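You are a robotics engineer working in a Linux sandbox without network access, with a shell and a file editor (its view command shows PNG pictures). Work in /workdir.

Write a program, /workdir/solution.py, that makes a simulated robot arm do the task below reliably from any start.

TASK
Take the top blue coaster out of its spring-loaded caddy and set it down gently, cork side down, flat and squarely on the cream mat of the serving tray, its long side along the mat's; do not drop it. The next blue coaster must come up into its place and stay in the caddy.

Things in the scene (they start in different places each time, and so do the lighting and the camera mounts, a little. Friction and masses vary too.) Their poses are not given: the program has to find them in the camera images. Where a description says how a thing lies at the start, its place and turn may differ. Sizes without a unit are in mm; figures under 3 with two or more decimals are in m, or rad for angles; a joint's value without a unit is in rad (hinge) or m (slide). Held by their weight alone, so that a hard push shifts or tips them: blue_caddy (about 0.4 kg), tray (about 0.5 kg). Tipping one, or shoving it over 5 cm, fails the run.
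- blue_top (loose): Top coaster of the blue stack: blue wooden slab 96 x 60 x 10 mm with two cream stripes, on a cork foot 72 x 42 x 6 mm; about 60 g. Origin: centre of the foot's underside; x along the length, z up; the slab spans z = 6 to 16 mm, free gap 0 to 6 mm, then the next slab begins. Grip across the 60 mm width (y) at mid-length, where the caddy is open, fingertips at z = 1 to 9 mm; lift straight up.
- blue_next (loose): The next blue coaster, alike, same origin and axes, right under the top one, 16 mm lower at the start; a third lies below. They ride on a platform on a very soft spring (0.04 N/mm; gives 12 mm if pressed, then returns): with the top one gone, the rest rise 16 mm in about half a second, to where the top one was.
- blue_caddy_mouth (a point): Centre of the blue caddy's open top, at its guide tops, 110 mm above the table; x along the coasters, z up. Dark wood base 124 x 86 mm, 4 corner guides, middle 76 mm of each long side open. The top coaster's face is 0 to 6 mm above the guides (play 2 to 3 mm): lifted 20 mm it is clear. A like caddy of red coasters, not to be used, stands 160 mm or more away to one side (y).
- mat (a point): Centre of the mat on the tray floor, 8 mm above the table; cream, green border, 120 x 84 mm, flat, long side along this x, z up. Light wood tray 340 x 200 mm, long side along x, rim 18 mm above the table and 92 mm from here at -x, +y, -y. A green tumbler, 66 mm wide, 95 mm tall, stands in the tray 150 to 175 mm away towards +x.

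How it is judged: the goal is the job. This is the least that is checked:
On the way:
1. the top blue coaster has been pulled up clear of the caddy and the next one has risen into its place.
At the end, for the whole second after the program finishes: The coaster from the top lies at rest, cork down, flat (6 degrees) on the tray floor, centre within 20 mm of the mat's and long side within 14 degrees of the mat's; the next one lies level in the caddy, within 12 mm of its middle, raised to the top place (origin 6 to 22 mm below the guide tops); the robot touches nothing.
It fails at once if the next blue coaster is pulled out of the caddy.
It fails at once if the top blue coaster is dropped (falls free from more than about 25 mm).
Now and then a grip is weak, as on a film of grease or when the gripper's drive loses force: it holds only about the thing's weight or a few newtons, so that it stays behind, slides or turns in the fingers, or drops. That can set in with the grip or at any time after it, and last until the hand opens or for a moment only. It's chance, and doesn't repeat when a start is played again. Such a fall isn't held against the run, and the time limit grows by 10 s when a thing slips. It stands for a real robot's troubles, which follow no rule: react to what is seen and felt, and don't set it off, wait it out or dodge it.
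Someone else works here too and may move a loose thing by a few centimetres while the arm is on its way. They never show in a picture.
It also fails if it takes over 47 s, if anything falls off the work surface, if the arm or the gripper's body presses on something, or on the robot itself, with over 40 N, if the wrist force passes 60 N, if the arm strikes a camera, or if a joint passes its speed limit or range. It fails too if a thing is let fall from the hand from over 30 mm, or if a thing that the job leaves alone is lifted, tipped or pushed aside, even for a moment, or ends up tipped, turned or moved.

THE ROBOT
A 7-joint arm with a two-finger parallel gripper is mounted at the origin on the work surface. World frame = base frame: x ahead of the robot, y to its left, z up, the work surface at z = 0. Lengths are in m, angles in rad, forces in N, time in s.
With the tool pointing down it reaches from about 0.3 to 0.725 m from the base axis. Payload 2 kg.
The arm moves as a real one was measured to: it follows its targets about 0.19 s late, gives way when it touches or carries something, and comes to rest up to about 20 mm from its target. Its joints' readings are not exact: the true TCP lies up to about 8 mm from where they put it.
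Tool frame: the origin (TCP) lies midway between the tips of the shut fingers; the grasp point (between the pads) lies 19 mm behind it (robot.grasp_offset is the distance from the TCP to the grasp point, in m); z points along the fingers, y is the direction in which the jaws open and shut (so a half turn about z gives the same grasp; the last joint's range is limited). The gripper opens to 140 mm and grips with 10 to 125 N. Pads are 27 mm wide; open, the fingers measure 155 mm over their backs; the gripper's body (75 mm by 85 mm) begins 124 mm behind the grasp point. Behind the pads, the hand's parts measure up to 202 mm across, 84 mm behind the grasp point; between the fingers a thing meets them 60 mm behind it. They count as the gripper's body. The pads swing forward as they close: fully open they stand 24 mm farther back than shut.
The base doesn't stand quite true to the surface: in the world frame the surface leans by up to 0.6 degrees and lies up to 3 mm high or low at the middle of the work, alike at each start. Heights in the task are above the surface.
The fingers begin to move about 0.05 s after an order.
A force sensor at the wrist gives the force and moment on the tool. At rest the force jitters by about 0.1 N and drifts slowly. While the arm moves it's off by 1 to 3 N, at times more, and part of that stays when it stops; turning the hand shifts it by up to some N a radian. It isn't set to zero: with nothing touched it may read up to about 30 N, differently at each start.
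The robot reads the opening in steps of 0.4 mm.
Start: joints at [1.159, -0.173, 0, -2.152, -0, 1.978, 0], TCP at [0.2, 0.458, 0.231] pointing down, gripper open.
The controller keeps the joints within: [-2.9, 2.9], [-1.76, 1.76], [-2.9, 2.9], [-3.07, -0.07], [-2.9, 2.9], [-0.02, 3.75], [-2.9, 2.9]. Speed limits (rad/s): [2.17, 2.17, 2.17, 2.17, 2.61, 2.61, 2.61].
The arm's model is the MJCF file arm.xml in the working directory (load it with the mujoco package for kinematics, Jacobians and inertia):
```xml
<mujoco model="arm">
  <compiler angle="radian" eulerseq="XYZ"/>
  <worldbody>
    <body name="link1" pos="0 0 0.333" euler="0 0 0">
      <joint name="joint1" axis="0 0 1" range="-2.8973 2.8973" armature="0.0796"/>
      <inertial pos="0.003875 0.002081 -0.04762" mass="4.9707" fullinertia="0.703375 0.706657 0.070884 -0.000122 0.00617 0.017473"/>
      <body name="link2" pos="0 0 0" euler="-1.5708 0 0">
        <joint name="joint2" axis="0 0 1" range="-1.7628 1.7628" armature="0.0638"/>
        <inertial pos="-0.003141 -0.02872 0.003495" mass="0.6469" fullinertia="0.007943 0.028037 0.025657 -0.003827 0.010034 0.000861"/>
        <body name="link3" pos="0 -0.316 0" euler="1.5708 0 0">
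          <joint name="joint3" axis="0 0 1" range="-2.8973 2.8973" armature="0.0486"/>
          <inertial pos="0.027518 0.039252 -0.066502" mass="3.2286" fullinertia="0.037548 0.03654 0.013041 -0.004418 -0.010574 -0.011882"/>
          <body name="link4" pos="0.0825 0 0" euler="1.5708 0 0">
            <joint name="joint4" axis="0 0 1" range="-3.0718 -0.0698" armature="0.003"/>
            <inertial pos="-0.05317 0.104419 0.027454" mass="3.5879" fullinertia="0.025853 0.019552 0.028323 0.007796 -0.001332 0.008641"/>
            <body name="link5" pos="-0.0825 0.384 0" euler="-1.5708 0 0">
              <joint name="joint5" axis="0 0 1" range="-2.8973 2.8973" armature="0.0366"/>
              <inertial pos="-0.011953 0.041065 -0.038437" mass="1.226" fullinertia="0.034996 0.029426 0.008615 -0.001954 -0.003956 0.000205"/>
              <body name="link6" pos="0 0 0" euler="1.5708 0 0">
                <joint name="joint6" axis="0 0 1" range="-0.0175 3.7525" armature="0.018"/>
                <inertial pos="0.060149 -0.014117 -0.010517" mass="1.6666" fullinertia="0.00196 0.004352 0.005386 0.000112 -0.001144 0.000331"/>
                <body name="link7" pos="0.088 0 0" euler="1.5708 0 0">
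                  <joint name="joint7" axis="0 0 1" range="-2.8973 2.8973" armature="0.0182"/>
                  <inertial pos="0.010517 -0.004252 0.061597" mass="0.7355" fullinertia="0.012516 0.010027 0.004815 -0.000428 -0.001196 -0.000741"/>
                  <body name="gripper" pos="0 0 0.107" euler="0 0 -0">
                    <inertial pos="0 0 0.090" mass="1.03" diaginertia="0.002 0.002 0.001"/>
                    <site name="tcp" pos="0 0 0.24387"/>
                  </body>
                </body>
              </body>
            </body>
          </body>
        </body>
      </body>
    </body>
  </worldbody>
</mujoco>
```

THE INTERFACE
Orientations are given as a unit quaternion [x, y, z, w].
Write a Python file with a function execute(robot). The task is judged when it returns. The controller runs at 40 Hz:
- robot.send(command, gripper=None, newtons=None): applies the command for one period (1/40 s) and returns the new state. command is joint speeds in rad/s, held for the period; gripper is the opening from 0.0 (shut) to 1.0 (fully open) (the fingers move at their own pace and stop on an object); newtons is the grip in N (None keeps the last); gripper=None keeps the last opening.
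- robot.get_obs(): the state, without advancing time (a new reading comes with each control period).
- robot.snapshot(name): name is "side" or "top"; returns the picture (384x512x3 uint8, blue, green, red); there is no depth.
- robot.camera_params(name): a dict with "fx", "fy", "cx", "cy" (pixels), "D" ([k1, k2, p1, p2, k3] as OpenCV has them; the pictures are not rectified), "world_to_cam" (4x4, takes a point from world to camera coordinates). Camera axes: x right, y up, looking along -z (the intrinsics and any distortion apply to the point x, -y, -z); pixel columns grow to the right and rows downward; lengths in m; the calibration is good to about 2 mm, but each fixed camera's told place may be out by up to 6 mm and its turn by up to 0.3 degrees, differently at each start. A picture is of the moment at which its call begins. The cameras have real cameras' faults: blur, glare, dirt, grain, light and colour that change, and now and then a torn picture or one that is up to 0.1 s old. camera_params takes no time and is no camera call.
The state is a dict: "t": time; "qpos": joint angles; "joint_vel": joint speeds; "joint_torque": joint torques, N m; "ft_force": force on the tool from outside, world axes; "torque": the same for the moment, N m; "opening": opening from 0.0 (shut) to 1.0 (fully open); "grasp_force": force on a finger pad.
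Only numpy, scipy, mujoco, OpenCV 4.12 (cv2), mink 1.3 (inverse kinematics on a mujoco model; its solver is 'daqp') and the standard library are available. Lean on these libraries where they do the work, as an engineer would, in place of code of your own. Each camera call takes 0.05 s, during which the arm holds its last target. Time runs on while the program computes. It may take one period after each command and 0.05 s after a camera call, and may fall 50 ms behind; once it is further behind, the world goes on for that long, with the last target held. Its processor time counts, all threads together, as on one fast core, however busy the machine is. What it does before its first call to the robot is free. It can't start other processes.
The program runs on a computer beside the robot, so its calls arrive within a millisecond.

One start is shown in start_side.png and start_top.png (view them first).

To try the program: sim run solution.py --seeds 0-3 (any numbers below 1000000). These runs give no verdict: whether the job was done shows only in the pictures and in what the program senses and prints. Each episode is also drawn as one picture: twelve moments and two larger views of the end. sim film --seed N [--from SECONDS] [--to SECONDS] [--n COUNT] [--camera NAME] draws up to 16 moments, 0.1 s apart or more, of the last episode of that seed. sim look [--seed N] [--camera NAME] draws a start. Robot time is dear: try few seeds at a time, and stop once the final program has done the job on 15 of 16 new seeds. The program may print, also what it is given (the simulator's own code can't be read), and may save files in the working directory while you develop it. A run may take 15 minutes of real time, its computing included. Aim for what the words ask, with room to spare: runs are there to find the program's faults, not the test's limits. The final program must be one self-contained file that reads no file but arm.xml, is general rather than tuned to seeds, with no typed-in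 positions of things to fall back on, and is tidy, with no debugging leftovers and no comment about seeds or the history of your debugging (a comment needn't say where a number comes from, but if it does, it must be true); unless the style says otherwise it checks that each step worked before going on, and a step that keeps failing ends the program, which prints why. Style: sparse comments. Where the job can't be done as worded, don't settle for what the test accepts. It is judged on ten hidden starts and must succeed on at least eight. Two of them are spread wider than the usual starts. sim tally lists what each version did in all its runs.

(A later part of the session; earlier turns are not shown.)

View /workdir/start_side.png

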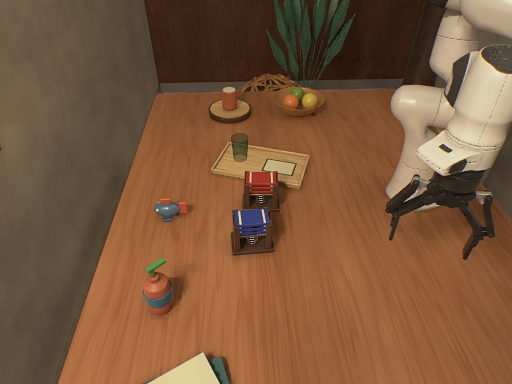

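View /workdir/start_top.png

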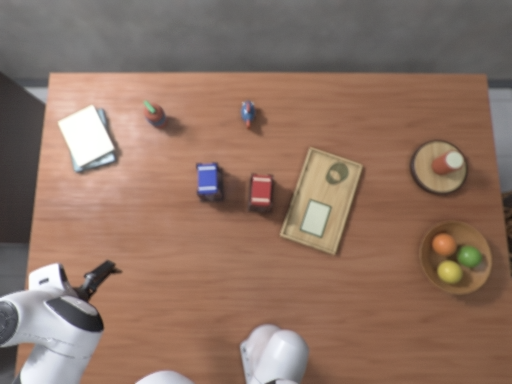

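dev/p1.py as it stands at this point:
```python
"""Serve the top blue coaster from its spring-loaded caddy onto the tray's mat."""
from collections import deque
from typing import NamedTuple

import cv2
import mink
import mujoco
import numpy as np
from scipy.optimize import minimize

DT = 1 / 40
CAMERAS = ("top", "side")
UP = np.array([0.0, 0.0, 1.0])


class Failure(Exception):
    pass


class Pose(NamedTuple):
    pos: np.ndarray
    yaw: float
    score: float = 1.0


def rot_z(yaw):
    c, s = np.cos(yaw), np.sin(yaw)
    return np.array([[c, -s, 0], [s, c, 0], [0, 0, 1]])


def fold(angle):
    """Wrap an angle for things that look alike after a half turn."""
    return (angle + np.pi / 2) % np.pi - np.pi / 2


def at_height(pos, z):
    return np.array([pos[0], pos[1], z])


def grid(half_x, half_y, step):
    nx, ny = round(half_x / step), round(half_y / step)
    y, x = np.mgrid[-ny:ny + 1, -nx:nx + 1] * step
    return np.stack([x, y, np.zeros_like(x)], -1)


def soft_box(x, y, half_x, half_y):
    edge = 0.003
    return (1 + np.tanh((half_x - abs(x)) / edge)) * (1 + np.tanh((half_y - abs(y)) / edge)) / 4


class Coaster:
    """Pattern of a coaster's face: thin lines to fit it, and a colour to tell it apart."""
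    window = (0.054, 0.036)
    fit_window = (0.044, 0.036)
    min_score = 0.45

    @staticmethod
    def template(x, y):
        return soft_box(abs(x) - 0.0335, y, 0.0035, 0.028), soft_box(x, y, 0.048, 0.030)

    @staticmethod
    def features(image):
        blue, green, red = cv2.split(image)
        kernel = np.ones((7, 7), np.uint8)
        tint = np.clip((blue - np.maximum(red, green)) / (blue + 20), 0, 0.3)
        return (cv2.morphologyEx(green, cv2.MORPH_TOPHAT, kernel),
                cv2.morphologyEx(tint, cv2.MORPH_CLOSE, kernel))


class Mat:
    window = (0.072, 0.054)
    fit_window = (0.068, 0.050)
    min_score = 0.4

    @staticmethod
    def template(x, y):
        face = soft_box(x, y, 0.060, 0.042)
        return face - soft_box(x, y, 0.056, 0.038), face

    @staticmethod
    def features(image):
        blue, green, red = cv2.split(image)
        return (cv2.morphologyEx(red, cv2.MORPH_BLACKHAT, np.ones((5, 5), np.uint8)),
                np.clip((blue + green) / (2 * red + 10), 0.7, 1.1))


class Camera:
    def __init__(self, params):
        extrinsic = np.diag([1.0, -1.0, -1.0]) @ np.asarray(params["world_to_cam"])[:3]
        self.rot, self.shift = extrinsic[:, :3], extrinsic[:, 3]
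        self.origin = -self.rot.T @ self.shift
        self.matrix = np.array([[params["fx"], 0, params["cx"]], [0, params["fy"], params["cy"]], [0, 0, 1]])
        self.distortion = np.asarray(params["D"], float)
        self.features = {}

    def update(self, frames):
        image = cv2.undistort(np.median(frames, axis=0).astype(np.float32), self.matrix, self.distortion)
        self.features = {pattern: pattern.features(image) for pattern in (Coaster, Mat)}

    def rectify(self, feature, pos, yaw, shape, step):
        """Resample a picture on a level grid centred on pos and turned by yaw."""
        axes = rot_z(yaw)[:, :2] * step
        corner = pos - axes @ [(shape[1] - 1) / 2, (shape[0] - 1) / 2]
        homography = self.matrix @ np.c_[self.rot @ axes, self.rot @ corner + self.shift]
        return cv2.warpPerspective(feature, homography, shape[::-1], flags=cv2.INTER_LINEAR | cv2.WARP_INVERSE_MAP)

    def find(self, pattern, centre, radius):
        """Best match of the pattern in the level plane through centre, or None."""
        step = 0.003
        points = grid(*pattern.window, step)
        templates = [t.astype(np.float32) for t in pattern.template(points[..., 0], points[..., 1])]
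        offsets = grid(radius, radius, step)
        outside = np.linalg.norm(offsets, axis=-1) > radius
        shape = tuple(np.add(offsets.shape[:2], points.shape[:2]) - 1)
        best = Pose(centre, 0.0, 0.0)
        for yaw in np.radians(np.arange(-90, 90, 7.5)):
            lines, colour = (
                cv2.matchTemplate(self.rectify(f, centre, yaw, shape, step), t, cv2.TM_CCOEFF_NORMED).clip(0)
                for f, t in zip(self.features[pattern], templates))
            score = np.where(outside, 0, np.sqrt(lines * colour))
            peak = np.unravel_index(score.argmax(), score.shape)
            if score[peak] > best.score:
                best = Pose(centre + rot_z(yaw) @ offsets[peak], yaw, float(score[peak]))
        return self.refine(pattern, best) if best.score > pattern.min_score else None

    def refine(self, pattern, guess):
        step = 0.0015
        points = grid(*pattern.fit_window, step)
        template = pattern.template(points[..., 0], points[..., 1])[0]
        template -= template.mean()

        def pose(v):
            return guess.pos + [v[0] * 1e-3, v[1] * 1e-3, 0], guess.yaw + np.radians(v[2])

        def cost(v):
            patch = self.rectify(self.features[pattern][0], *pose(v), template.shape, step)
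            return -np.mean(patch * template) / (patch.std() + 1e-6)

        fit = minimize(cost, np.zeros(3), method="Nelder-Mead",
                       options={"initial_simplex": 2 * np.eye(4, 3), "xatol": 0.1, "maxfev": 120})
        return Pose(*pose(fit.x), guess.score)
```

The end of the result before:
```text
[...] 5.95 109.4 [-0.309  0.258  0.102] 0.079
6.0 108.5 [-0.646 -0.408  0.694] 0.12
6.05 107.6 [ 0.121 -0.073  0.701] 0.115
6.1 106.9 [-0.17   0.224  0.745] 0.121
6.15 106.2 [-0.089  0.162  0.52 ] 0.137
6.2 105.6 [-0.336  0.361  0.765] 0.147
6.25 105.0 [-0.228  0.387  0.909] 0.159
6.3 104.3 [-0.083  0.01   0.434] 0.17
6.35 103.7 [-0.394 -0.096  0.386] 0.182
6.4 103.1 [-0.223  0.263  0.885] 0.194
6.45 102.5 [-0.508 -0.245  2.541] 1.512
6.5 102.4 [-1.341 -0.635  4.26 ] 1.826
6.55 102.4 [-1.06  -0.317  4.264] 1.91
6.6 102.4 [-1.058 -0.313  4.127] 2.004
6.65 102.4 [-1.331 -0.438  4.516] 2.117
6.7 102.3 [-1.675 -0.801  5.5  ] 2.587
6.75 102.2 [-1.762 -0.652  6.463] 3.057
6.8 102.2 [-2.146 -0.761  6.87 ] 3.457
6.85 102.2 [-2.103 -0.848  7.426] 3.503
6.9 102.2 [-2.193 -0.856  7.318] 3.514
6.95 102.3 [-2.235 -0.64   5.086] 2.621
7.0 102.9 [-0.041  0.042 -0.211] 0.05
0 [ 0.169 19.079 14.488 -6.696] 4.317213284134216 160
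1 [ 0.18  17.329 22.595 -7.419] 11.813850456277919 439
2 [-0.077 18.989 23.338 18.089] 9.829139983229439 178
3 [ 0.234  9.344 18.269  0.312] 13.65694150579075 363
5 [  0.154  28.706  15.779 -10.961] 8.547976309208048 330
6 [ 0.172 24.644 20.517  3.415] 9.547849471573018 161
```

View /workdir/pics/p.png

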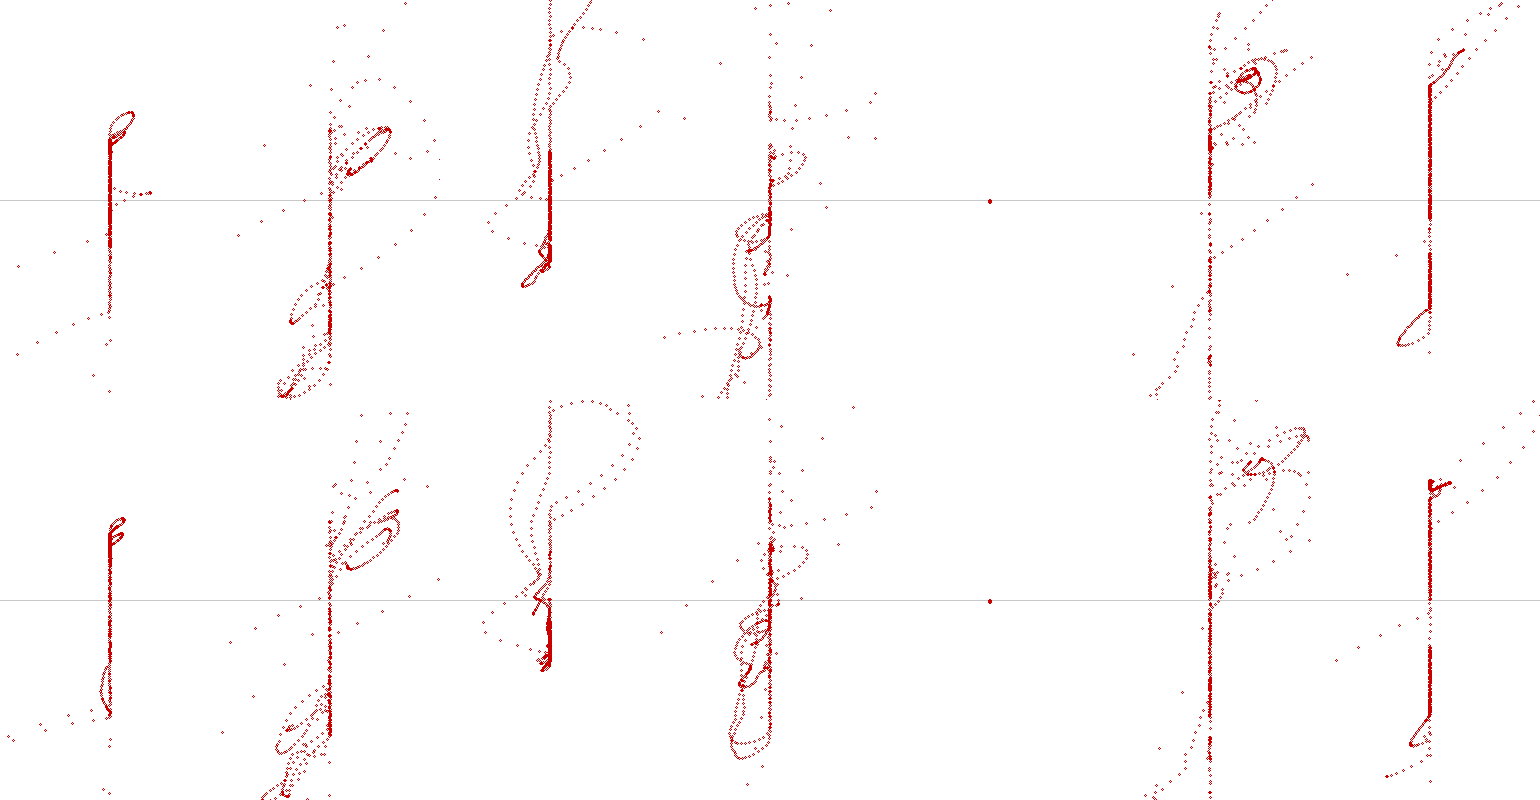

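```bash
cd /workdir; cat > dev/e2.py <<'E'
import pickle
def execute(robot):
    a=Arm(robot);R=[];tk=a.tick
    def t(*k):
        tk(*k);o=a.obs;R.append(np.r_[a.target,o['qpos'],o['joint_vel'],o['joint_torque']])
    a.tick=t
    for p,y in(([.42,.2,.22],.3),([.6,-.2,.22],-.3),([.5,0,.22],0)):
        p=np.array(p);a.move(p,y);a.wait(.5)
        for d in([0,0,.04],[0,.02,0],[.02,0,0]):
            a.move(p+d);a.wait(.4);a.move(p,speed=.03);a.wait(.3)
    pickle.dump(np.array(R),open('data/id.pkl','wb'))
E
cat dev/p1.py dev/p2.py dev/e2.py > dev/run.py; sim run dev/run.py --seeds 0
cat > dev/id.py <<'E'
import pickle,numpy as np,mujoco
np.set_printoptions(precision=2,suppress=True,linewidth=200)
R=pickle.load(open('data/id.pkl','rb'));T,q,v,tau=np.split(R,4,1)
m=mujoco.MjModel.from_xml_path('arm.xml');d=mujoco.MjData(m)
ac=np.gradient(v,.025,axis=0)
for off in(0,.1,.24387):
  Js=[];G=[];I=[]
  for i in range(len(q)):
    d.qpos[:]=q[i];d.qvel[:]=v[i];mujoco.mj_forward(m,d);J=np.zeros((6,7))
    mujoco.mj_jac(m,d,J[:3],J[3:],d.xpos[-1]+d.xmat[-1].reshape(3,3)[:,2]*off,m.nbody-1);Js.append(J);G.append(d.qfrc_bias.copy())
    r=np.zeros(7);mujoco.mj_mulM(m,d,r,ac[i]);I.append(r)
  u=tau-G
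  for dl in(0,.5,1,1.5,2,3):
    Td=np.array([np.interp(np.arange(len(q))-dl,np.arange(len(q)),x) for x in T.T]).T
    A=[]
    for i,J in enumerate(Js):
        e=Td[i]-q[i]
        A.append(np.c_[np.diag(e),J[:3].T@J[:3]@e,J[3:].T@J[3:]@e,-np.diag(v[i]),-J[:3].T@J[:3]@v[i],-J[3:].T@J[3:]@v[i],np.eye(7)])
    A=np.vstack(A);c=np.linalg.lstsq(A,u.ravel(),rcond=None)[0]
    print(off,dl,np.std(A@c-u.ravel()).round(3),c[:18])
r=u-I
for j in range(7):
    k=abs(v[:,j])>.012
    if k.sum()>10:
        A=np.c_[np.sign(v[k,j]),v[k,j],np.ones(k.sum())];c=np.linalg.lstsq(A,r[k,j],rcond=None)[0];print(j,c,np.std(A@c-r[k,j]))
E
python dev/id.py
```

```text
seed 0: ran (23.85 s)
  peaks (forces smoothed over 0.04 s; joint_speed as a share of its limit): {'wrist_N': 3.22, 'joint_speed': 0.5}
seed 0 drawn, picture: /workdir/pics/film_7_0.png
1 run
0 0 0.314 [ 29.31  29.23  51.24  15.43  57.34  21.87  17.45 194.73   3.55   6.22   6.43   2.83   3.77  -6.11   2.41   2.55  25.26   0.98]
0 0.5 0.284 [ 31.2   30.38  51.21  17.15  47.93  22.93  16.91 218.95   4.77   6.2    6.66   3.29   4.17  -5.52   2.6    2.4   27.29   1.13]
0 1 0.25 [ 33.14  31.25  51.05  18.97  36.13  23.8   15.97 248.41   6.4    6.14   6.83   3.76   4.58  -4.73   2.72   2.19  29.65   1.3 ]
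0 1.5 0.216 [ 34.82  31.85  50.86  20.75  24.21  24.48  14.76 281.37   8.25   5.98   6.94   4.21   4.93  -3.8    2.74   1.93  31.81   1.46]
0 2 0.183 [ 36.45  31.93  50.57  22.42   8.99  24.82  13.02 321.04  10.61   5.77   6.96   4.63   5.23  -2.57   2.67   1.61  34.17   1.65]
0 3 0.155 [ 38.84  30.69  50.06  24.68 -25.37  24.5    8.5  411.71  16.22   5.07   6.78   5.23   5.46   0.59   2.18   0.89  37.38   1.92]
0.1 0 0.323 [ 31.24  35.66  51.3   11.46 316.64  24.28  17.43 185.47   3.21   6.57   7.29   1.44   2.95 -17.39   3.13   2.52  24.39   0.82]
0.1 0.5 0.295 [ 33.2   37.64  51.4   12.76 302.61  25.58  17.11 208.21   4.17   6.54   7.58   1.82   3.31 -16.38   3.34   2.4   26.29   0.93]
0.1 1 0.265 [ 35.18  39.55  51.4   14.1  283.7   26.74  16.45 235.47   5.46   6.46   7.84   2.17   3.68 -15.04   3.49   2.23  28.45   1.06]
0.1 1.5 0.238 [ 36.82  41.34  51.39  15.42 264.46  27.72  15.59 265.41   6.88   6.27   8.03   2.48   4.   -13.45   3.53   2.01  30.33   1.18]
0.1 2 0.215 [ 38.34  42.9   51.34  16.59 238.68  28.43  14.33 300.48   8.68   6.01   8.15   2.71   4.29 -11.36   3.47   1.74  32.29   1.31]
0.1 3 0.212 [ 40.12  45.2   51.41  18.06 179.18  28.93  11.15 376.28  12.73   5.19   8.12   2.83   4.57  -6.16   3.     1.14  34.38   1.48]
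0.24387 0 0.372 [ 38.1   43.4   50.66   9.37 513.22  22.99  17.35 147.09   2.74   7.72   8.62  -2.43   2.21 -25.95   3.27   2.46  19.48   0.57]
0.24387 0.5 0.356 [ 40.36  46.31  50.97  10.58 493.94  24.08  17.4  163.73   3.23   7.67   9.    -2.24   2.56 -24.51   3.44   2.4   20.79   0.61]
0.24387 1 0.341 [ 42.47  49.34  51.26  11.88 467.19  25.02  17.27 182.97   3.87   7.54   9.36  -2.1    2.92 -22.61   3.54   2.29  22.19   0.66]
0.24387 1.5 0.332 [ 44.05  52.33  51.57  13.24 439.73  25.79  17.07 203.18   4.5    7.26   9.63  -2.04   3.27 -20.39   3.55   2.15  23.26   0.7 ]
0.24387 2 0.33 [ 45.18  55.28  51.92  14.59 403.03  26.32  16.7  225.42   5.24   6.87   9.83  -2.09   3.6  -17.55   3.46   1.98  24.2    0.72]
0.24387 3 0.357 [ 45.21  60.43  52.89  16.88 320.69  26.72  15.87 267.68   6.55   5.7    9.84  -2.57   4.04 -10.96   2.98   1.58  24.25   0.7 ]
0 [ 0.91 -0.35 -0.27] 0.14951973366495142
1 [ 1.2  -0.06 -1.39] 0.3419597841754503
2 [ 0.73 -0.34  0.45] 0.18708356939396056
3 [ 0.95 -0.05  1.1 ] 0.09165440854734841
5 [ 0.72  0.03 -0.1 ] 0.02390191028938192
6 [ 0.53  0.03 -0.01] 0.0314802395681975
```

```bash
cd /workdir; cat > dev/p2.py <<'E'


class Arm:
    """Moves the downward-pointing hand, making up for the joints' friction and sag."""
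    LAG_TICKS = 7
    P_GAIN, I_GAIN = 0.6, 2.5
    MAX_JOINT_SPEED = 1.6
    JOINT_STIFFNESS = np.diag([40, 30, 50, 25, 35, 25, 10])
    FLANGE_STIFFNESS = np.diag([400, 400, 400, 15, 15, 15])
    FRICTION = np.array([0.8, 1.05, 0.65, 0.85, 0.6, 0.65, 0.45])

    def __init__(self, robot):
        model = mujoco.MjModel.from_xml_path("arm.xml")
        self.plan, self.actual = mink.Configuration(model), mink.Configuration(model)
        self.reach = mink.FrameTask("tcp", "site", position_cost=1.0, orientation_cost=0.5)
        self.posture = mink.PostureTask(model, cost=[0, 0, 0.01, 0, 0, 0, 0])
        self.limits = [mink.ConfigurationLimit(model, min_distance_from_limits=0.08)]
        self.robot = robot
        self.obs = robot.get_obs()
        self.target = np.array(self.obs["qpos"])
        self.plan.update(self.target)
        self.posture.set_target(self.target)
        self.history = deque([self.target] * self.LAG_TICKS, self.LAG_TICKS)
        self.forces = deque([self.obs["ft_force"]], 8)
        self.trim = np.zeros(7)
        self.jaw_goal, self.newtons = 0.14, 20
        self.read_pose()
        self.goal, self.goal_yaw = self.pos, self.yaw

    def read_pose(self):
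        self.actual.update(self.obs["qpos"])
        tcp = self.actual.get_transform_frame_to_world("tcp", "site").as_matrix()
        self.pos, self.yaw = tcp[:3, 3], np.arctan2(tcp[1, 0], tcp[0, 0])

    V0=.01; EG=0
    def tick(self, trim=True):
        rotation = mink.SO3.from_matrix(rot_z(self.goal_yaw) @ np.diag([1.0, -1.0, -1.0]))
        self.reach.set_target(mink.SE3.from_rotation_and_translation(rotation, self.goal))
        for _ in range(2):
            step = mink.solve_ik(self.plan, [self.reach, self.posture], DT, "daqp", 1e-6, limits=self.limits)
            self.plan.integrate_inplace(step, DT)
        error = self.history[0] - self.obs["qpos"]
        heading = np.tanh(((self.plan.q - self.history[-1]) / DT + self.EG*error)/ self.V0)
        self.history.append(self.plan.q)
        if trim:
            self.trim = np.clip(self.trim + self.I_GAIN * DT * error, -0.08, 0.08)
        jacobian = self.plan.get_frame_jacobian("gripper", "body")
        stiffness = self.JOINT_STIFFNESS + jacobian.T @ self.FLANGE_STIFFNESS @ jacobian
        wanted = self.plan.q + self.trim + self.P_GAIN * error + np.linalg.solve(stiffness, self.FRICTION * heading)
        speed = (wanted - self.target) / DT
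        speed /= max(1.0, abs(speed).max() / self.MAX_JOINT_SPEED)
        self.target = self.target + speed * DT
        self.obs = self.robot.send(speed, gripper=self.jaw_goal / 0.14, newtons=self.newtons)
        self.forces.append(self.obs["ft_force"])
        self.read_pose()

    def wait(self, seconds, trim=True):
        for _ in range(round(seconds / DT)):
            self.tick(trim)

    def move(self, pos, yaw=None, speed=0.2):
        start, start_yaw = self.goal, self.goal_yaw
        turn = 0.0 if yaw is None else yaw - start_yaw
        distance = np.linalg.norm(pos - start)
        seconds = max(distance / speed, abs(turn) / 0.9, np.sqrt(distance / 0.08), 0.25)
        for u in np.linspace(0, 1, int(seconds / DT) + 1)[1:]:
            s = u ** 3 * (10 - 15 * u + 6 * u * u)
            self.goal, self.goal_yaw = start + s * (pos - start), start_yaw + s * turn
            self.tick()
E
cat > dev/tune.py <<'E'
exec(open('dev/p1.py').read()+open('dev/p2.py').read())
np.set_printoptions(precision=1,suppress=True,linewidth=200)
class S:
    def __init__(s,fs):
        s.m=m=mujoco.MjModel.from_xml_path('arm.xml');m.opt.gravity[:]=0;m.opt.timestep=.0025;m.opt.noslip_iterations=3
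        m.dof_frictionloss[:]=np.array([.9,1.2,.73,.95,.7,.72,.53])*fs;s.d=mujoco.MjData(m)
        s.d.qpos[:]=[1.159,-.173,0,-2.152,0,1.978,0];s.T=deque([s.d.qpos.copy()]*26,26);mujoco.mj_forward(m,s.d)
    def get_obs(s):return{'qpos':s.d.qpos.copy(),'ft_force':np.zeros(3)}
    def send(s,v,**k):
        m,d=s.m,s.d;J=np.zeros((6,7))
        for i in range(10):
            s.T.append(s.T[-1]+v*.0025);mujoco.mj_jacBody(m,d,J[:3],J[3:],m.nbody-1)
            d.qfrc_applied[:]=(Arm.JOINT_STIFFNESS+J.T@Arm.FLANGE_STIFFNESS@J)@(s.T[0]-d.qpos)-(np.diag([4,6,5,5,3,2,1])+J.T@np.diag([37]*3+[2]*3)@J)@d.qvel-np.array([-.27,-1.39,.45,1.1,0,-.1,0])
            mujoco.mj_step(m,d)
        return s.get_obs()
F0=Arm.FRICTION
for ff,P,I,V0,EG,lag in[(0,0,2.5,.01,0,8),(1,0,2.5,.01,0,7),(1,.6,2.5,.01,0,7),(1,.6,2.5,.01,0,6),(1,1,4,.01,0,7),(1,.6,2.5,.01,1,7),(1,.6,2.5,.01,2,7),(1,.3,2,.01,3,7),(1,.6,1.5,.01,2,7),(1,.3,1,.01,4,7)]:
  for fs in(.8,1,1.25):
    Arm.FRICTION=F0*ff;Arm.P_GAIN=P;Arm.I_GAIN=I;Arm.V0=V0;Arm.EG=EG;Arm.LAG_TICKS=lag
    a=Arm(S(fs));L=[];tk=a.tick
    def t(*k):tk(*k);L.append((a.pos-a.goal)*1e3)
    a.tick=t;p=np.array([.5,.2,.15]);out=[]
    for d,sp in(([0,0,0],.2),([0,0,-.04],.02),([0,0,.02],.1),([0,0,-.02],.03),([0,.006,0],.02),([0,0,.03],.03),([0,-.4,0],.2),([0,0,-.13],.2)):
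        L.clear();p=p+d;a.move(p,0,sp);a.wait(.4);E=np.array(L)
        out.append('%.1f/%.1f'%(abs(E[:,np.array(d)==0]).max() if any(d) else 0,np.linalg.norm(E[-1])))
    print(ff,P,I,V0,EG,lag,fs,'  '.join(out))
E
python dev/tune.py
```

```text
0 0 2.5 0.01 0 8 0.8 0.0/5.6  4.2/0.4  4.6/2.1  4.0/1.7  1.0/0.9  4.3/2.0  10.5/5.8  5.1/3.3
0 0 2.5 0.01 0 8 1 0.0/6.1  4.9/0.4  5.4/3.3  5.2/2.9  2.4/2.4  5.7/1.8  12.3/7.8  7.1/3.6
0 0 2.5 0.01 0 8 1.25 0.0/6.7  6.5/0.6  6.0/5.7  5.8/5.9  5.1/2.0  7.1/1.6  15.1/7.2  6.8/3.4
1 0 2.5 0.01 0 7 0.8 0.0/3.1  3.0/0.2  1.2/2.1  1.6/2.5  1.9/1.6  2.0/2.2  5.8/3.7  3.2/2.7
1 0 2.5 0.01 0 7 1 0.0/4.0  3.3/1.2  3.5/3.7  5.1/4.3  3.6/1.8  4.3/3.2  9.9/3.5  5.9/3.4
1 0 2.5 0.01 0 7 1.25 0.0/4.9  3.8/1.9  6.2/5.4  6.9/8.4  6.3/2.6  6.2/3.5  12.8/2.8  5.0/5.3
1 0.6 2.5 0.01 0 7 0.8 0.0/1.3  1.7/1.0  2.1/2.9  1.5/2.2  1.6/1.6  1.0/1.1  2.8/1.6  1.3/1.1
1 0.6 2.5 0.01 0 7 1 0.0/1.3  1.8/1.0  2.8/2.2  1.9/2.4  1.8/1.8  3.0/1.9  5.7/2.6  2.1/2.3
1 0.6 2.5 0.01 0 7 1.25 0.0/1.5  1.9/1.1  3.5/1.4  2.8/2.0  1.6/1.5  3.2/1.9  8.9/2.0  1.7/2.8
1 0.6 2.5 0.01 0 6 0.8 0.0/3.0  2.2/0.8  2.3/2.7  1.5/2.6  2.1/1.7  1.3/1.3  3.9/2.8  2.4/2.0
1 0.6 2.5 0.01 0 6 1 0.0/3.6  2.3/1.0  3.2/3.6  2.1/3.1  2.4/1.2  1.9/2.3  6.2/3.2  2.3/2.7
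1 0.6 2.5 0.01 0 6 1.25 0.0/3.8  2.7/1.1  3.9/2.4  2.6/3.4  2.3/1.6  4.0/2.8  10.8/1.7  2.7/4.3
1 1 4 0.01 0 7 0.8 0.0/0.4  2.0/0.3  2.1/1.0  2.0/0.2  1.0/1.2  1.3/1.6  2.1/1.6  1.6/0.6
1 1 4 0.01 0 7 1 0.0/0.5  2.0/0.6  2.8/1.7  2.0/1.4  1.5/2.0  2.4/0.4  3.6/1.8  1.6/1.5
1 1 4 0.01 0 7 1.25 0.0/0.7  1.9/1.0  3.9/2.7  2.4/2.7  2.2/0.9  3.0/1.5  7.4/2.5  2.4/1.6
1 0.6 2.5 0.01 1 7 0.8 0.0/1.0  1.5/0.9  1.8/1.1  1.4/1.1  1.1/1.1  0.8/0.3  2.8/1.4  1.2/1.3
1 0.6 2.5 0.01 1 7 1 0.0/1.2  1.8/1.0  1.3/2.1  1.7/2.4  1.8/1.2  2.0/1.3  4.8/1.4  1.2/0.9
1 0.6 2.5 0.01 1 7 1.25 0.0/1.4  2.0/1.0  1.4/2.9  1.9/2.0  1.6/2.1  3.9/1.9  7.8/1.8  1.4/2.1
1 0.6 2.5 0.01 2 7 0.8 0.0/0.7  1.3/0.8  1.2/0.3  1.4/0.3  0.9/0.5  0.7/0.5  2.8/1.2  1.4/1.5
1 0.6 2.5 0.01 2 7 1 0.0/1.2  1.8/0.9  0.9/1.5  1.5/1.1  0.9/0.9  1.7/0.6  4.6/1.0  1.2/0.8
1 0.6 2.5 0.01 2 7 1.25 0.0/1.4  2.0/1.0  1.7/2.8  1.7/2.5  2.1/1.3  3.3/1.6  7.2/1.3  1.3/1.5
1 0.3 2 0.01 3 7 0.8 0.0/1.1  1.1/0.8  1.0/1.1  1.2/0.6  0.6/0.8  0.6/0.0  3.6/1.0  1.5/1.7
1 0.3 2 0.01 3 7 1 0.0/1.6  2.0/0.9  1.0/1.9  1.2/1.7  1.3/1.2  1.8/1.2  5.3/1.3  1.5/0.7
1 0.3 2 0.01 3 7 1.25 0.0/2.1  2.6/1.0  2.1/2.0  1.3/1.8  1.6/1.7  3.4/1.5  8.3/1.7  1.7/1.9
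1 0.6 1.5 0.01 2 7 0.8 0.0/1.3  1.4/0.8  1.3/0.5  1.4/0.4  0.7/0.7  0.8/0.4  2.7/0.9  1.1/1.2
1 0.6 1.5 0.01 2 7 1 0.0/1.7  1.4/0.9  1.0/1.2  1.4/1.4  1.3/1.4  1.4/1.3  4.1/0.6  1.1/0.7
1 0.6 1.5 0.01 2 7 1.25 0.0/2.0  2.1/1.0  2.0/2.4  1.5/2.1  1.8/1.6  2.8/1.2  6.6/0.5  1.1/2.0
1 0.3 1 0.01 4 7 0.8 0.0/1.5  1.3/0.9  0.8/0.7  1.0/0.3  0.6/0.5  0.5/0.2  3.2/0.8  1.3/0.9
1 0.3 1 0.01 4 7 1 0.0/2.4  1.6/1.0  1.2/1.4  0.8/1.4  1.1/0.9  1.2/0.7  4.0/0.5  1.4/1.0
1 0.3 1 0.01 4 7 1.25 0.0/2.2  2.2/1.1  2.7/2.0  1.7/1.6  1.6/1.7  2.5/0.9  6.5/0.4  1.6/2.7
```

```bash
cd /workdir; python - <<'E'
s=open('dev/p2.py').read()
s=s.replace("0.6, 2.5","0.6, 2.0").replace("    V0=.01; EG=0\n","").replace("self.EG*error)/ self.V0","2.5 * error) / 0.01")
s=s.replace("def tick(self, trim=True)","def tick(self)").replace("        if trim:\n            self.trim","        self.trim")
s=s.replace("self.jaw_goal, self.newtons = 0.14, 20","self.jaw_goal = self.jaw").replace("self.jaw_goal / 0.14, newtons=self.newtons","self.jaw_goal / JAW_RANGE, newtons=GRIP_FORCE")
s=s.replace("    def read_pose",'''    @property
    def jaw(self):
        return self.obs["opening"] * JAW_RANGE

    @property
    def pad_force(self):
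        return self.obs["grasp_force"]

    def force(self, samples):
        return np.mean(list(self.forces)[-samples:], axis=0)

    def read_pose''')
s=s[:s.index("    def wait")]+'''    def wait(self, seconds, until=lambda: False):
        for _ in range(round(seconds / DT)):
            self.tick()
            if until():
                return True
        return False

    def settle(self, tolerance=0.002, until=lambda: False):
        self.wait(1.0, lambda: until() or np.linalg.norm(self.pos - self.goal) < tolerance)

    def wrist_yaw(self, pos, yaw):
        """Of the yaws that give the same grasp, the one that keeps the last joint nearest its middle."""
        return bearing(pos) + fold(yaw - bearing(pos))

    def move(self, *points, yaw=None, speed=0.3, until=lambda: False):
        """Glide through the points, swinging round the base; True if stopped by `until`."""
        path = np.array([self.goal, *points])
        along = np.r_[0, np.cumsum(np.linalg.norm(np.diff(path, axis=0), axis=1) + 1e-6)]
        polar = np.array([[np.hypot(*p[:2]), bearing(p), p[2]] for p in path])
        curve = PchipInterpolator(along / along[-1], polar)
        start_yaw = self.goal_yaw
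        turn = 0.0 if yaw is None else self.wrist_yaw(path[-1], yaw) - start_yaw
        swing = polar[-1, 1] - polar[0, 1]
        seconds = max(along[-1] / speed, np.sqrt(along[-1] / 0.12), abs(swing) / 0.7, abs(turn - swing) / 0.8, 0.25)
        for u in np.linspace(0, 1, int(seconds / DT) + 1)[1:]:
            s = u ** 3 * (10 - 15 * u + 6 * u * u)
            radius, angle, z = curve(s)
            self.goal = np.array([radius * np.cos(angle), radius * np.sin(angle), z])
            self.goal_yaw = start_yaw + s * turn
            self.tick()
            if until():
                return True
        return False

    def creep_down(self, lowest, until):
        while self.goal[2] > lowest:
            self.goal = self.goal - UP * CREEP_SPEED * DT
            self.tick()
            if until():
                self.goal = at_height(self.goal, self.pos[2])
                return True
        return False
'''
open('dev/p2.py','w').write(s)
s=open('dev/p1.py').read()
s=s.replace("from scipy.optimize","from scipy.interpolate import PchipInterpolator\nfrom scipy.optimize")
s=s.replace('''1.0])


class Failure''','''1.0])

COASTER_WIDTH, COASTER_HEIGHT = 0.060, 0.016
STACK_FACE_Z, STACK_TRAVEL = 0.113, 0.012
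MAT_Z = 0.008
CLEAR_Z = 0.155
WORK_CENTRE, WORK_RADIUS = np.array([0.5, 0.0, 0.0]), 0.55

JAW_RANGE, JAW_PROBE, JAW_READY = 0.140, 0.008, 0.092
GRIP_FORCE = 30.0
GRIP_DEPTH = 0.0115  # fingertips below the coaster's face
TIP_SETBACK = 0.0027  # fingertips behind the TCP at the coaster's width
CREEP_SPEED = 0.02


class Failure''')
s=s.replace("def at_height",'''def bearing(pos):
    return np.arctan2(pos[1], pos[0])


def at_height''')
open('dev/p1.py','w').write(s)
E
cat > dev/p3.py <<'E'


class Job:
    def __init__(self, robot):
        self.robot = robot
        self.arm = Arm(robot)
        self.home = Pose(self.arm.pos, self.arm.yaw)
        self.cameras = {name: Camera(robot.camera_params(name)) for name in CAMERAS}

    def look(self, names=CAMERAS):
        for name in names:
            self.cameras[name].update([self.robot.snapshot(name) for _ in range(3)])

    def run(self):
        a=self.arm;top,side=self.cameras.values()
        self.look()
        t=top.find(Coaster,at_height(WORK_CENTRE,STACK_FACE_Z),WORK_RADIUS);s=side.find(Coaster,t.pos,.03)
        m=top.find(Mat,at_height(WORK_CENTRE,MAT_Z),WORK_RADIUS);ms=side.find(Mat,m.pos,.03)
        print(t,s,m,ms,sep='\n')
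        p=.6*t.pos+.4*s.pos
        a.jaw_goal=JAW_PROBE
        a.move(at_height(p,CLEAR_Z),yaw=t.yaw)
        a.move(p+UP*.02);a.settle()
        self.look();print('hover',side.find(Coaster,p,.07),top.find(Mat,m.pos,.07))
        T=[]
        def stop():
            T.append((a.pos[2],a.pad_force));return len(T)>1 and min(T[-1][1],T[-2][1])>.8
        a.creep_down(.08,stop)
        first=next(z for z,f in T if f>.02);face=min(a.pos[2]+.012,first+.0015)
        print('first',first,'stop',a.pos[2])
        a.move(at_height(p,face+.006));a.settle();a.jaw_goal=JAW_READY;a.wait(.35)
        print('hit',a.move(at_height(p,face-GRIP_DEPTH-TIP_SETBACK),speed=.03,until=lambda:a.pad_force>.05));a.settle(.001)
        a.wait(.2);f0=a.force(8);ax=rot_z(a.goal_yaw)[:,1]
        for _ in range(3):
            while a.jaw>.062 and a.pad_force<.5:
                a.jaw_goal-=.03*DT;a.tick()
            if a.jaw<.063:break
            a.wait(.05);f=(a.force(3)-f0)@ax
            print('side',a.jaw,f,a.pad_force)
            d=np.sign(f)*((a.jaw-.06)/2+.002);a.jaw_goal=a.jaw+.002
            a.move(a.goal+ax*d);a.settle(.001)
        a.jaw_goal=0;a.wait(.3);print('grip',a.jaw,a.pad_force,a.pos-a.goal,a.force(4)-f0)
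        off=a.pos-p;off[2]=0
        lost=lambda:a.jaw<.052
        a.move(at_height(a.goal,CLEAR_Z),speed=.05);a.settle()
        self.look(['side']);print('next',side.find(Coaster,p,.03),a.jaw)
        if not lost():
            g=m.pos+off+at_height(p-t.pos,0)
            a.move(at_height(g,CLEAR_Z),yaw=m.yaw,speed=.22);a.settle(.004)
            self.look(['side']);print('mat',side.find(Mat,m.pos,.07))
        if not lost():
            a.move(g+UP*.02);a.settle();a.wait(.1);f0=a.force(4)
            a.creep_down(-.01,lambda:lost() or a.force(2)[2]-f0[2]>2);print('down',a.pos,a.jaw)
            a.wait(.1);a.jaw_goal=.085;a.wait(.3)
        a.move(at_height(a.goal,CLEAR_Z));a.move(self.home.pos,yaw=self.home.yaw);a.settle(.01)
        self.look()
        c=top.find(Coaster,m.pos+UP*.016,.08)
        print('END',c and ((c.pos-m.pos)*1e3,np.degrees(c.yaw-m.yaw),c.score),side.find(Coaster,m.pos+UP*.016,.08))
        print(top.find(Coaster,p,.07),side.find(Coaster,p,.07))

def execute(robot):
    cv2.setNumThreads(1)
    Job(robot).run()
E
cat dev/p1.py dev/p2.py dev/p3.py dev/log.py > dev/run.py; sim run dev/run.py --seeds 2-5
```

```text
seed 2: ran (21.62 s, 0.42 s of it while the program computed)
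  peaks (forces smoothed over 0.04 s; joint_speed as a share of its limit): {'wrist_N': 5.69, 'joint_speed': 0.51}
  printed:
    Pose(pos=array([0.4717, 0.1815, 0.113 ]), yaw=np.float64(-0.29324539056729537), score=0.8842315077781677)
    Pose(pos=array([0.4739, 0.1888, 0.113 ]), yaw=np.float64(-0.28530093042148874), score=0.8627516031265259)
    Pose(pos=array([ 0.5906, -0.2415,  0.008 ]), yaw=np.float64(-0.04573305624616067), score=0.8931429982185364)
    Pose(pos=array([ 0.5936, -0.2298,  0.008 ]), yaw=np.float64(-0.04305499341596418), score=0.8724151849746704)
    hover Pose(pos=array([0.4738, 0.1888, 0.113 ]), yaw=np.float64(-0.2824980876826049), score=0.7579975724220276) Pose(pos=array([ 0.5906, -0.2415,  0.008 ]), yaw=np.float64(-0.043811001724541075), score=0.9177796244621277)
    first 0.11786488258447086 stop 0.1023570665954528
    hit False
    side 0.06909399999999999 -1.165921335670071 0.44373219832777977
    grip 0.057996 30.052107868468738 [-0.0003  0.0001  0.0001] [ 0.1572 -0.0593 -0.0091]
    next Pose(pos=array([0.4755, 0.1956, 0.113 ]), yaw=np.float64(-0.29177782540598973), score=0.7436642646789551) 0.057996
    mat Pose(pos=array([ 0.5936, -0.2298,  0.008 ]), yaw=np.float64(-0.04416123918834877), score=0.8708007335662842)
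    down [ 0.5894 -0.2453  0.0122] 0.057996
    END (array([ 1.5927, -0.083 , 16.    ]), np.float64(-1.0109480193587514), 0.8830022811889648) Pose(pos=array([ 0.5949, -0.2264,  0.024 ]), yaw=np.float64(-0.05597821894163313), score=0.7247044444084167)
    Pose(pos=array([0.4716, 0.1821, 0.113 ]), yaw=np.float64(-0.2963408163043204), score=0.9034857749938965) Pose(pos=array([0.4747, 0.1925, 0.113 ]), yaw=np.float64(-0.2872250442838839), score=0.8761006593704224)
    data/run_188757314.pkl
seed 3: ran (21.08 s, 0.43 s of it while the program computed)
  peaks (forces smoothed over 0.04 s; joint_speed as a share of its limit): {'wrist_N': 4.83, 'joint_speed': 0.58}
  printed:
    Pose(pos=array([0.5617, 0.2395, 0.113 ]), yaw=np.float64(0.053357216751274215), score=0.8822758197784424)
    Pose(pos=array([0.5611, 0.2453, 0.113 ]), yaw=np.float64(0.05476083681503308), score=0.8394063711166382)
    Pose(pos=array([ 0.4477, -0.2136,  0.008 ]), yaw=np.float64(-0.0449045428053876), score=0.9074921011924744)
    Pose(pos=array([ 0.4451, -0.216 ,  0.008 ]), yaw=np.float64(-0.04993745218086818), score=0.8736504316329956)
    hover Pose(pos=array([0.5612, 0.2453, 0.113 ]), yaw=np.float64(0.0550956198002837), score=0.7569320797920227) Pose(pos=array([ 0.448 , -0.2137,  0.008 ]), yaw=np.float64(-0.04464582496809625), score=0.9313923120498657)
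    first 0.11564861490667291 stop 0.10251973210826817
    hit False
    grip 0.057996 30.017994780937443 [-0.0005  0.0001 -0.0006] [-0.1864 -0.0448 -0.0782]
    next Pose(pos=array([0.5608, 0.2536, 0.113 ]), yaw=np.float64(0.03519122113665536), score=0.7038886547088623) 0.057996
    mat Pose(pos=array([ 0.4452, -0.2159,  0.008 ]), yaw=np.float64(-0.049601801643225196), score=0.8736055493354797)
    down [ 0.4472 -0.2118  0.0124] 0.057996
    END (array([ 2.9747,  1.0947, 16.    ]), np.float64(-0.9143526499530276), 0.9011449217796326) Pose(pos=array([ 0.448 , -0.2136,  0.024 ]), yaw=np.float64(-0.06178066359573356), score=0.746647834777832)
    Pose(pos=array([0.5615, 0.2398, 0.113 ]), yaw=np.float64(0.05318666703952963), score=0.9023369550704956) Pose(pos=array([0.5612, 0.2465, 0.113 ]), yaw=np.float64(0.0540017977688504), score=0.8441877365112305)
    data/run_188757080.pkl
seed 4: ran (22.98 s, 0.43 s of it while the program computed)
  peaks (forces smoothed over 0.04 s; joint_speed as a share of its limit): {'wrist_N': 4.58, 'joint_speed': 0.57}
  printed:
    Pose(pos=array([0.6449, 0.022 , 0.113 ]), yaw=np.float64(-0.2972693926192957), score=0.8830469846725464)
    Pose(pos=array([0.6516, 0.031 , 0.113 ]), yaw=np.float64(-0.28225313936223617), score=0.8424992561340332)
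    Pose(pos=array([ 0.4783, -0.2309,  0.008 ]), yaw=np.float64(-0.05367523933822016), score=0.9129418730735779)
    Pose(pos=array([ 0.4864, -0.2252,  0.008 ]), yaw=np.float64(-0.049032082272961484), score=0.8395291566848755)
    hover Pose(pos=array([0.6517, 0.0312, 0.113 ]), yaw=np.float64(-0.28389411256683184), score=0.7347269058227539) Pose(pos=array([ 0.4783, -0.2309,  0.008 ]), yaw=np.float64(-0.05418616951398869), score=0.913641631603241)
    first 0.11682098291734974 stop 0.10370973878973613
    hit False
    side 0.06229199999999999 -0.9853896981746694 0.45209635980427265
    grip 0.057996 30.037511388291023 [0.0007 0.0003 0.0004] [-0.1708 -0.0383  0.1199]
    next Pose(pos=array([0.6522, 0.0339, 0.113 ]), yaw=np.float64(-0.28804468498063557), score=0.7228280901908875) 0.057996
    mat Pose(pos=array([ 0.4864, -0.2252,  0.008 ]), yaw=np.float64(-0.04743011644111736), score=0.8376508355140686)
    down [ 0.481  -0.2302  0.0141] 0.057996
    END (array([ 1.7724,  4.0219, 16.    ]), np.float64(-1.0793498613756731), 0.8754826188087463) Pose(pos=array([ 0.4887, -0.2174,  0.024 ]), yaw=np.float64(-0.07566894804786427), score=0.753756582736969)
    Pose(pos=array([0.6452, 0.0232, 0.113 ]), yaw=np.float64(-0.3076075592616861), score=0.8968888521194458) Pose(pos=array([0.6521, 0.0332, 0.113 ]), yaw=np.float64(-0.29387790288426907), score=0.8351536989212036)
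    data/run_188758345.pkl
seed 5: ran (20.92 s, 0.42 s of it while the program computed)
  peaks (forces smoothed over 0.04 s; joint_speed as a share of its limit): {'wrist_N': 5.02, 'joint_speed': 0.54}
  printed:
    Pose(pos=array([0.443 , 0.3964, 0.113 ]), yaw=np.float64(-0.16253827310575145), score=0.84263014793396)
    Pose(pos=array([0.4449, 0.4033, 0.113 ]), yaw=np.float64(-0.1455319466689879), score=0.8580233454704285)
    Pose(pos=array([ 0.4859, -0.152 ,  0.008 ]), yaw=np.float64(-0.0470340270616505), score=0.9007207751274109)
    Pose(pos=array([ 0.4895, -0.15  ,  0.008 ]), yaw=np.float64(-0.038601021926633935), score=0.8442902565002441)
    hover Pose(pos=array([0.4449, 0.4032, 0.113 ]), yaw=np.float64(-0.14046797640965134), score=0.7490653395652771) Pose(pos=array([ 0.486 , -0.1519,  0.008 ]), yaw=np.float64(-0.047586381626437364), score=0.9221272468566895)
    first 0.11026946702106039 stop 0.10207243165670674
    hit False
    grip 0.05907 15.146279633045197 [-0.0004 -0.0002 -0.0006] [-0.0168 -0.0528  0.1254]
    next Pose(pos=array([0.4478, 0.4226, 0.113 ]), yaw=np.float64(-0.16829097969164344), score=0.6655803322792053) 0.057637999999999995
    mat Pose(pos=array([ 0.4895, -0.15  ,  0.008 ]), yaw=np.float64(-0.03778388760992861), score=0.8529254794120789)
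    down [ 0.4864 -0.1496  0.0153] 0.057637999999999995
    END (array([ 0.173 ,  6.9294, 16.    ]), np.float64(-2.0448522746407245), 0.8789142370223999) Pose(pos=array([ 0.4895, -0.1419,  0.024 ]), yaw=np.float64(-0.07340826008848904), score=0.722062885761261)
    Pose(pos=array([0.4436, 0.3975, 0.113 ]), yaw=np.float64(-0.1658208954327508), score=0.8642576336860657) Pose(pos=array([0.4443, 0.401 , 0.113 ]), yaw=np.float64(-0.1457213352290973), score=0.8701362609863281)
    data/run_188757936.pkl
seed 2 drawn, picture: /workdir/pics/film_11_2.png
seed 3 drawn, picture: /workdir/pics/film_11_3.png
seed 4 drawn, picture: /workdir/pics/film_11_4.png
seed 5 drawn, picture: /workdir/pics/film_11_5.png
4 run
```

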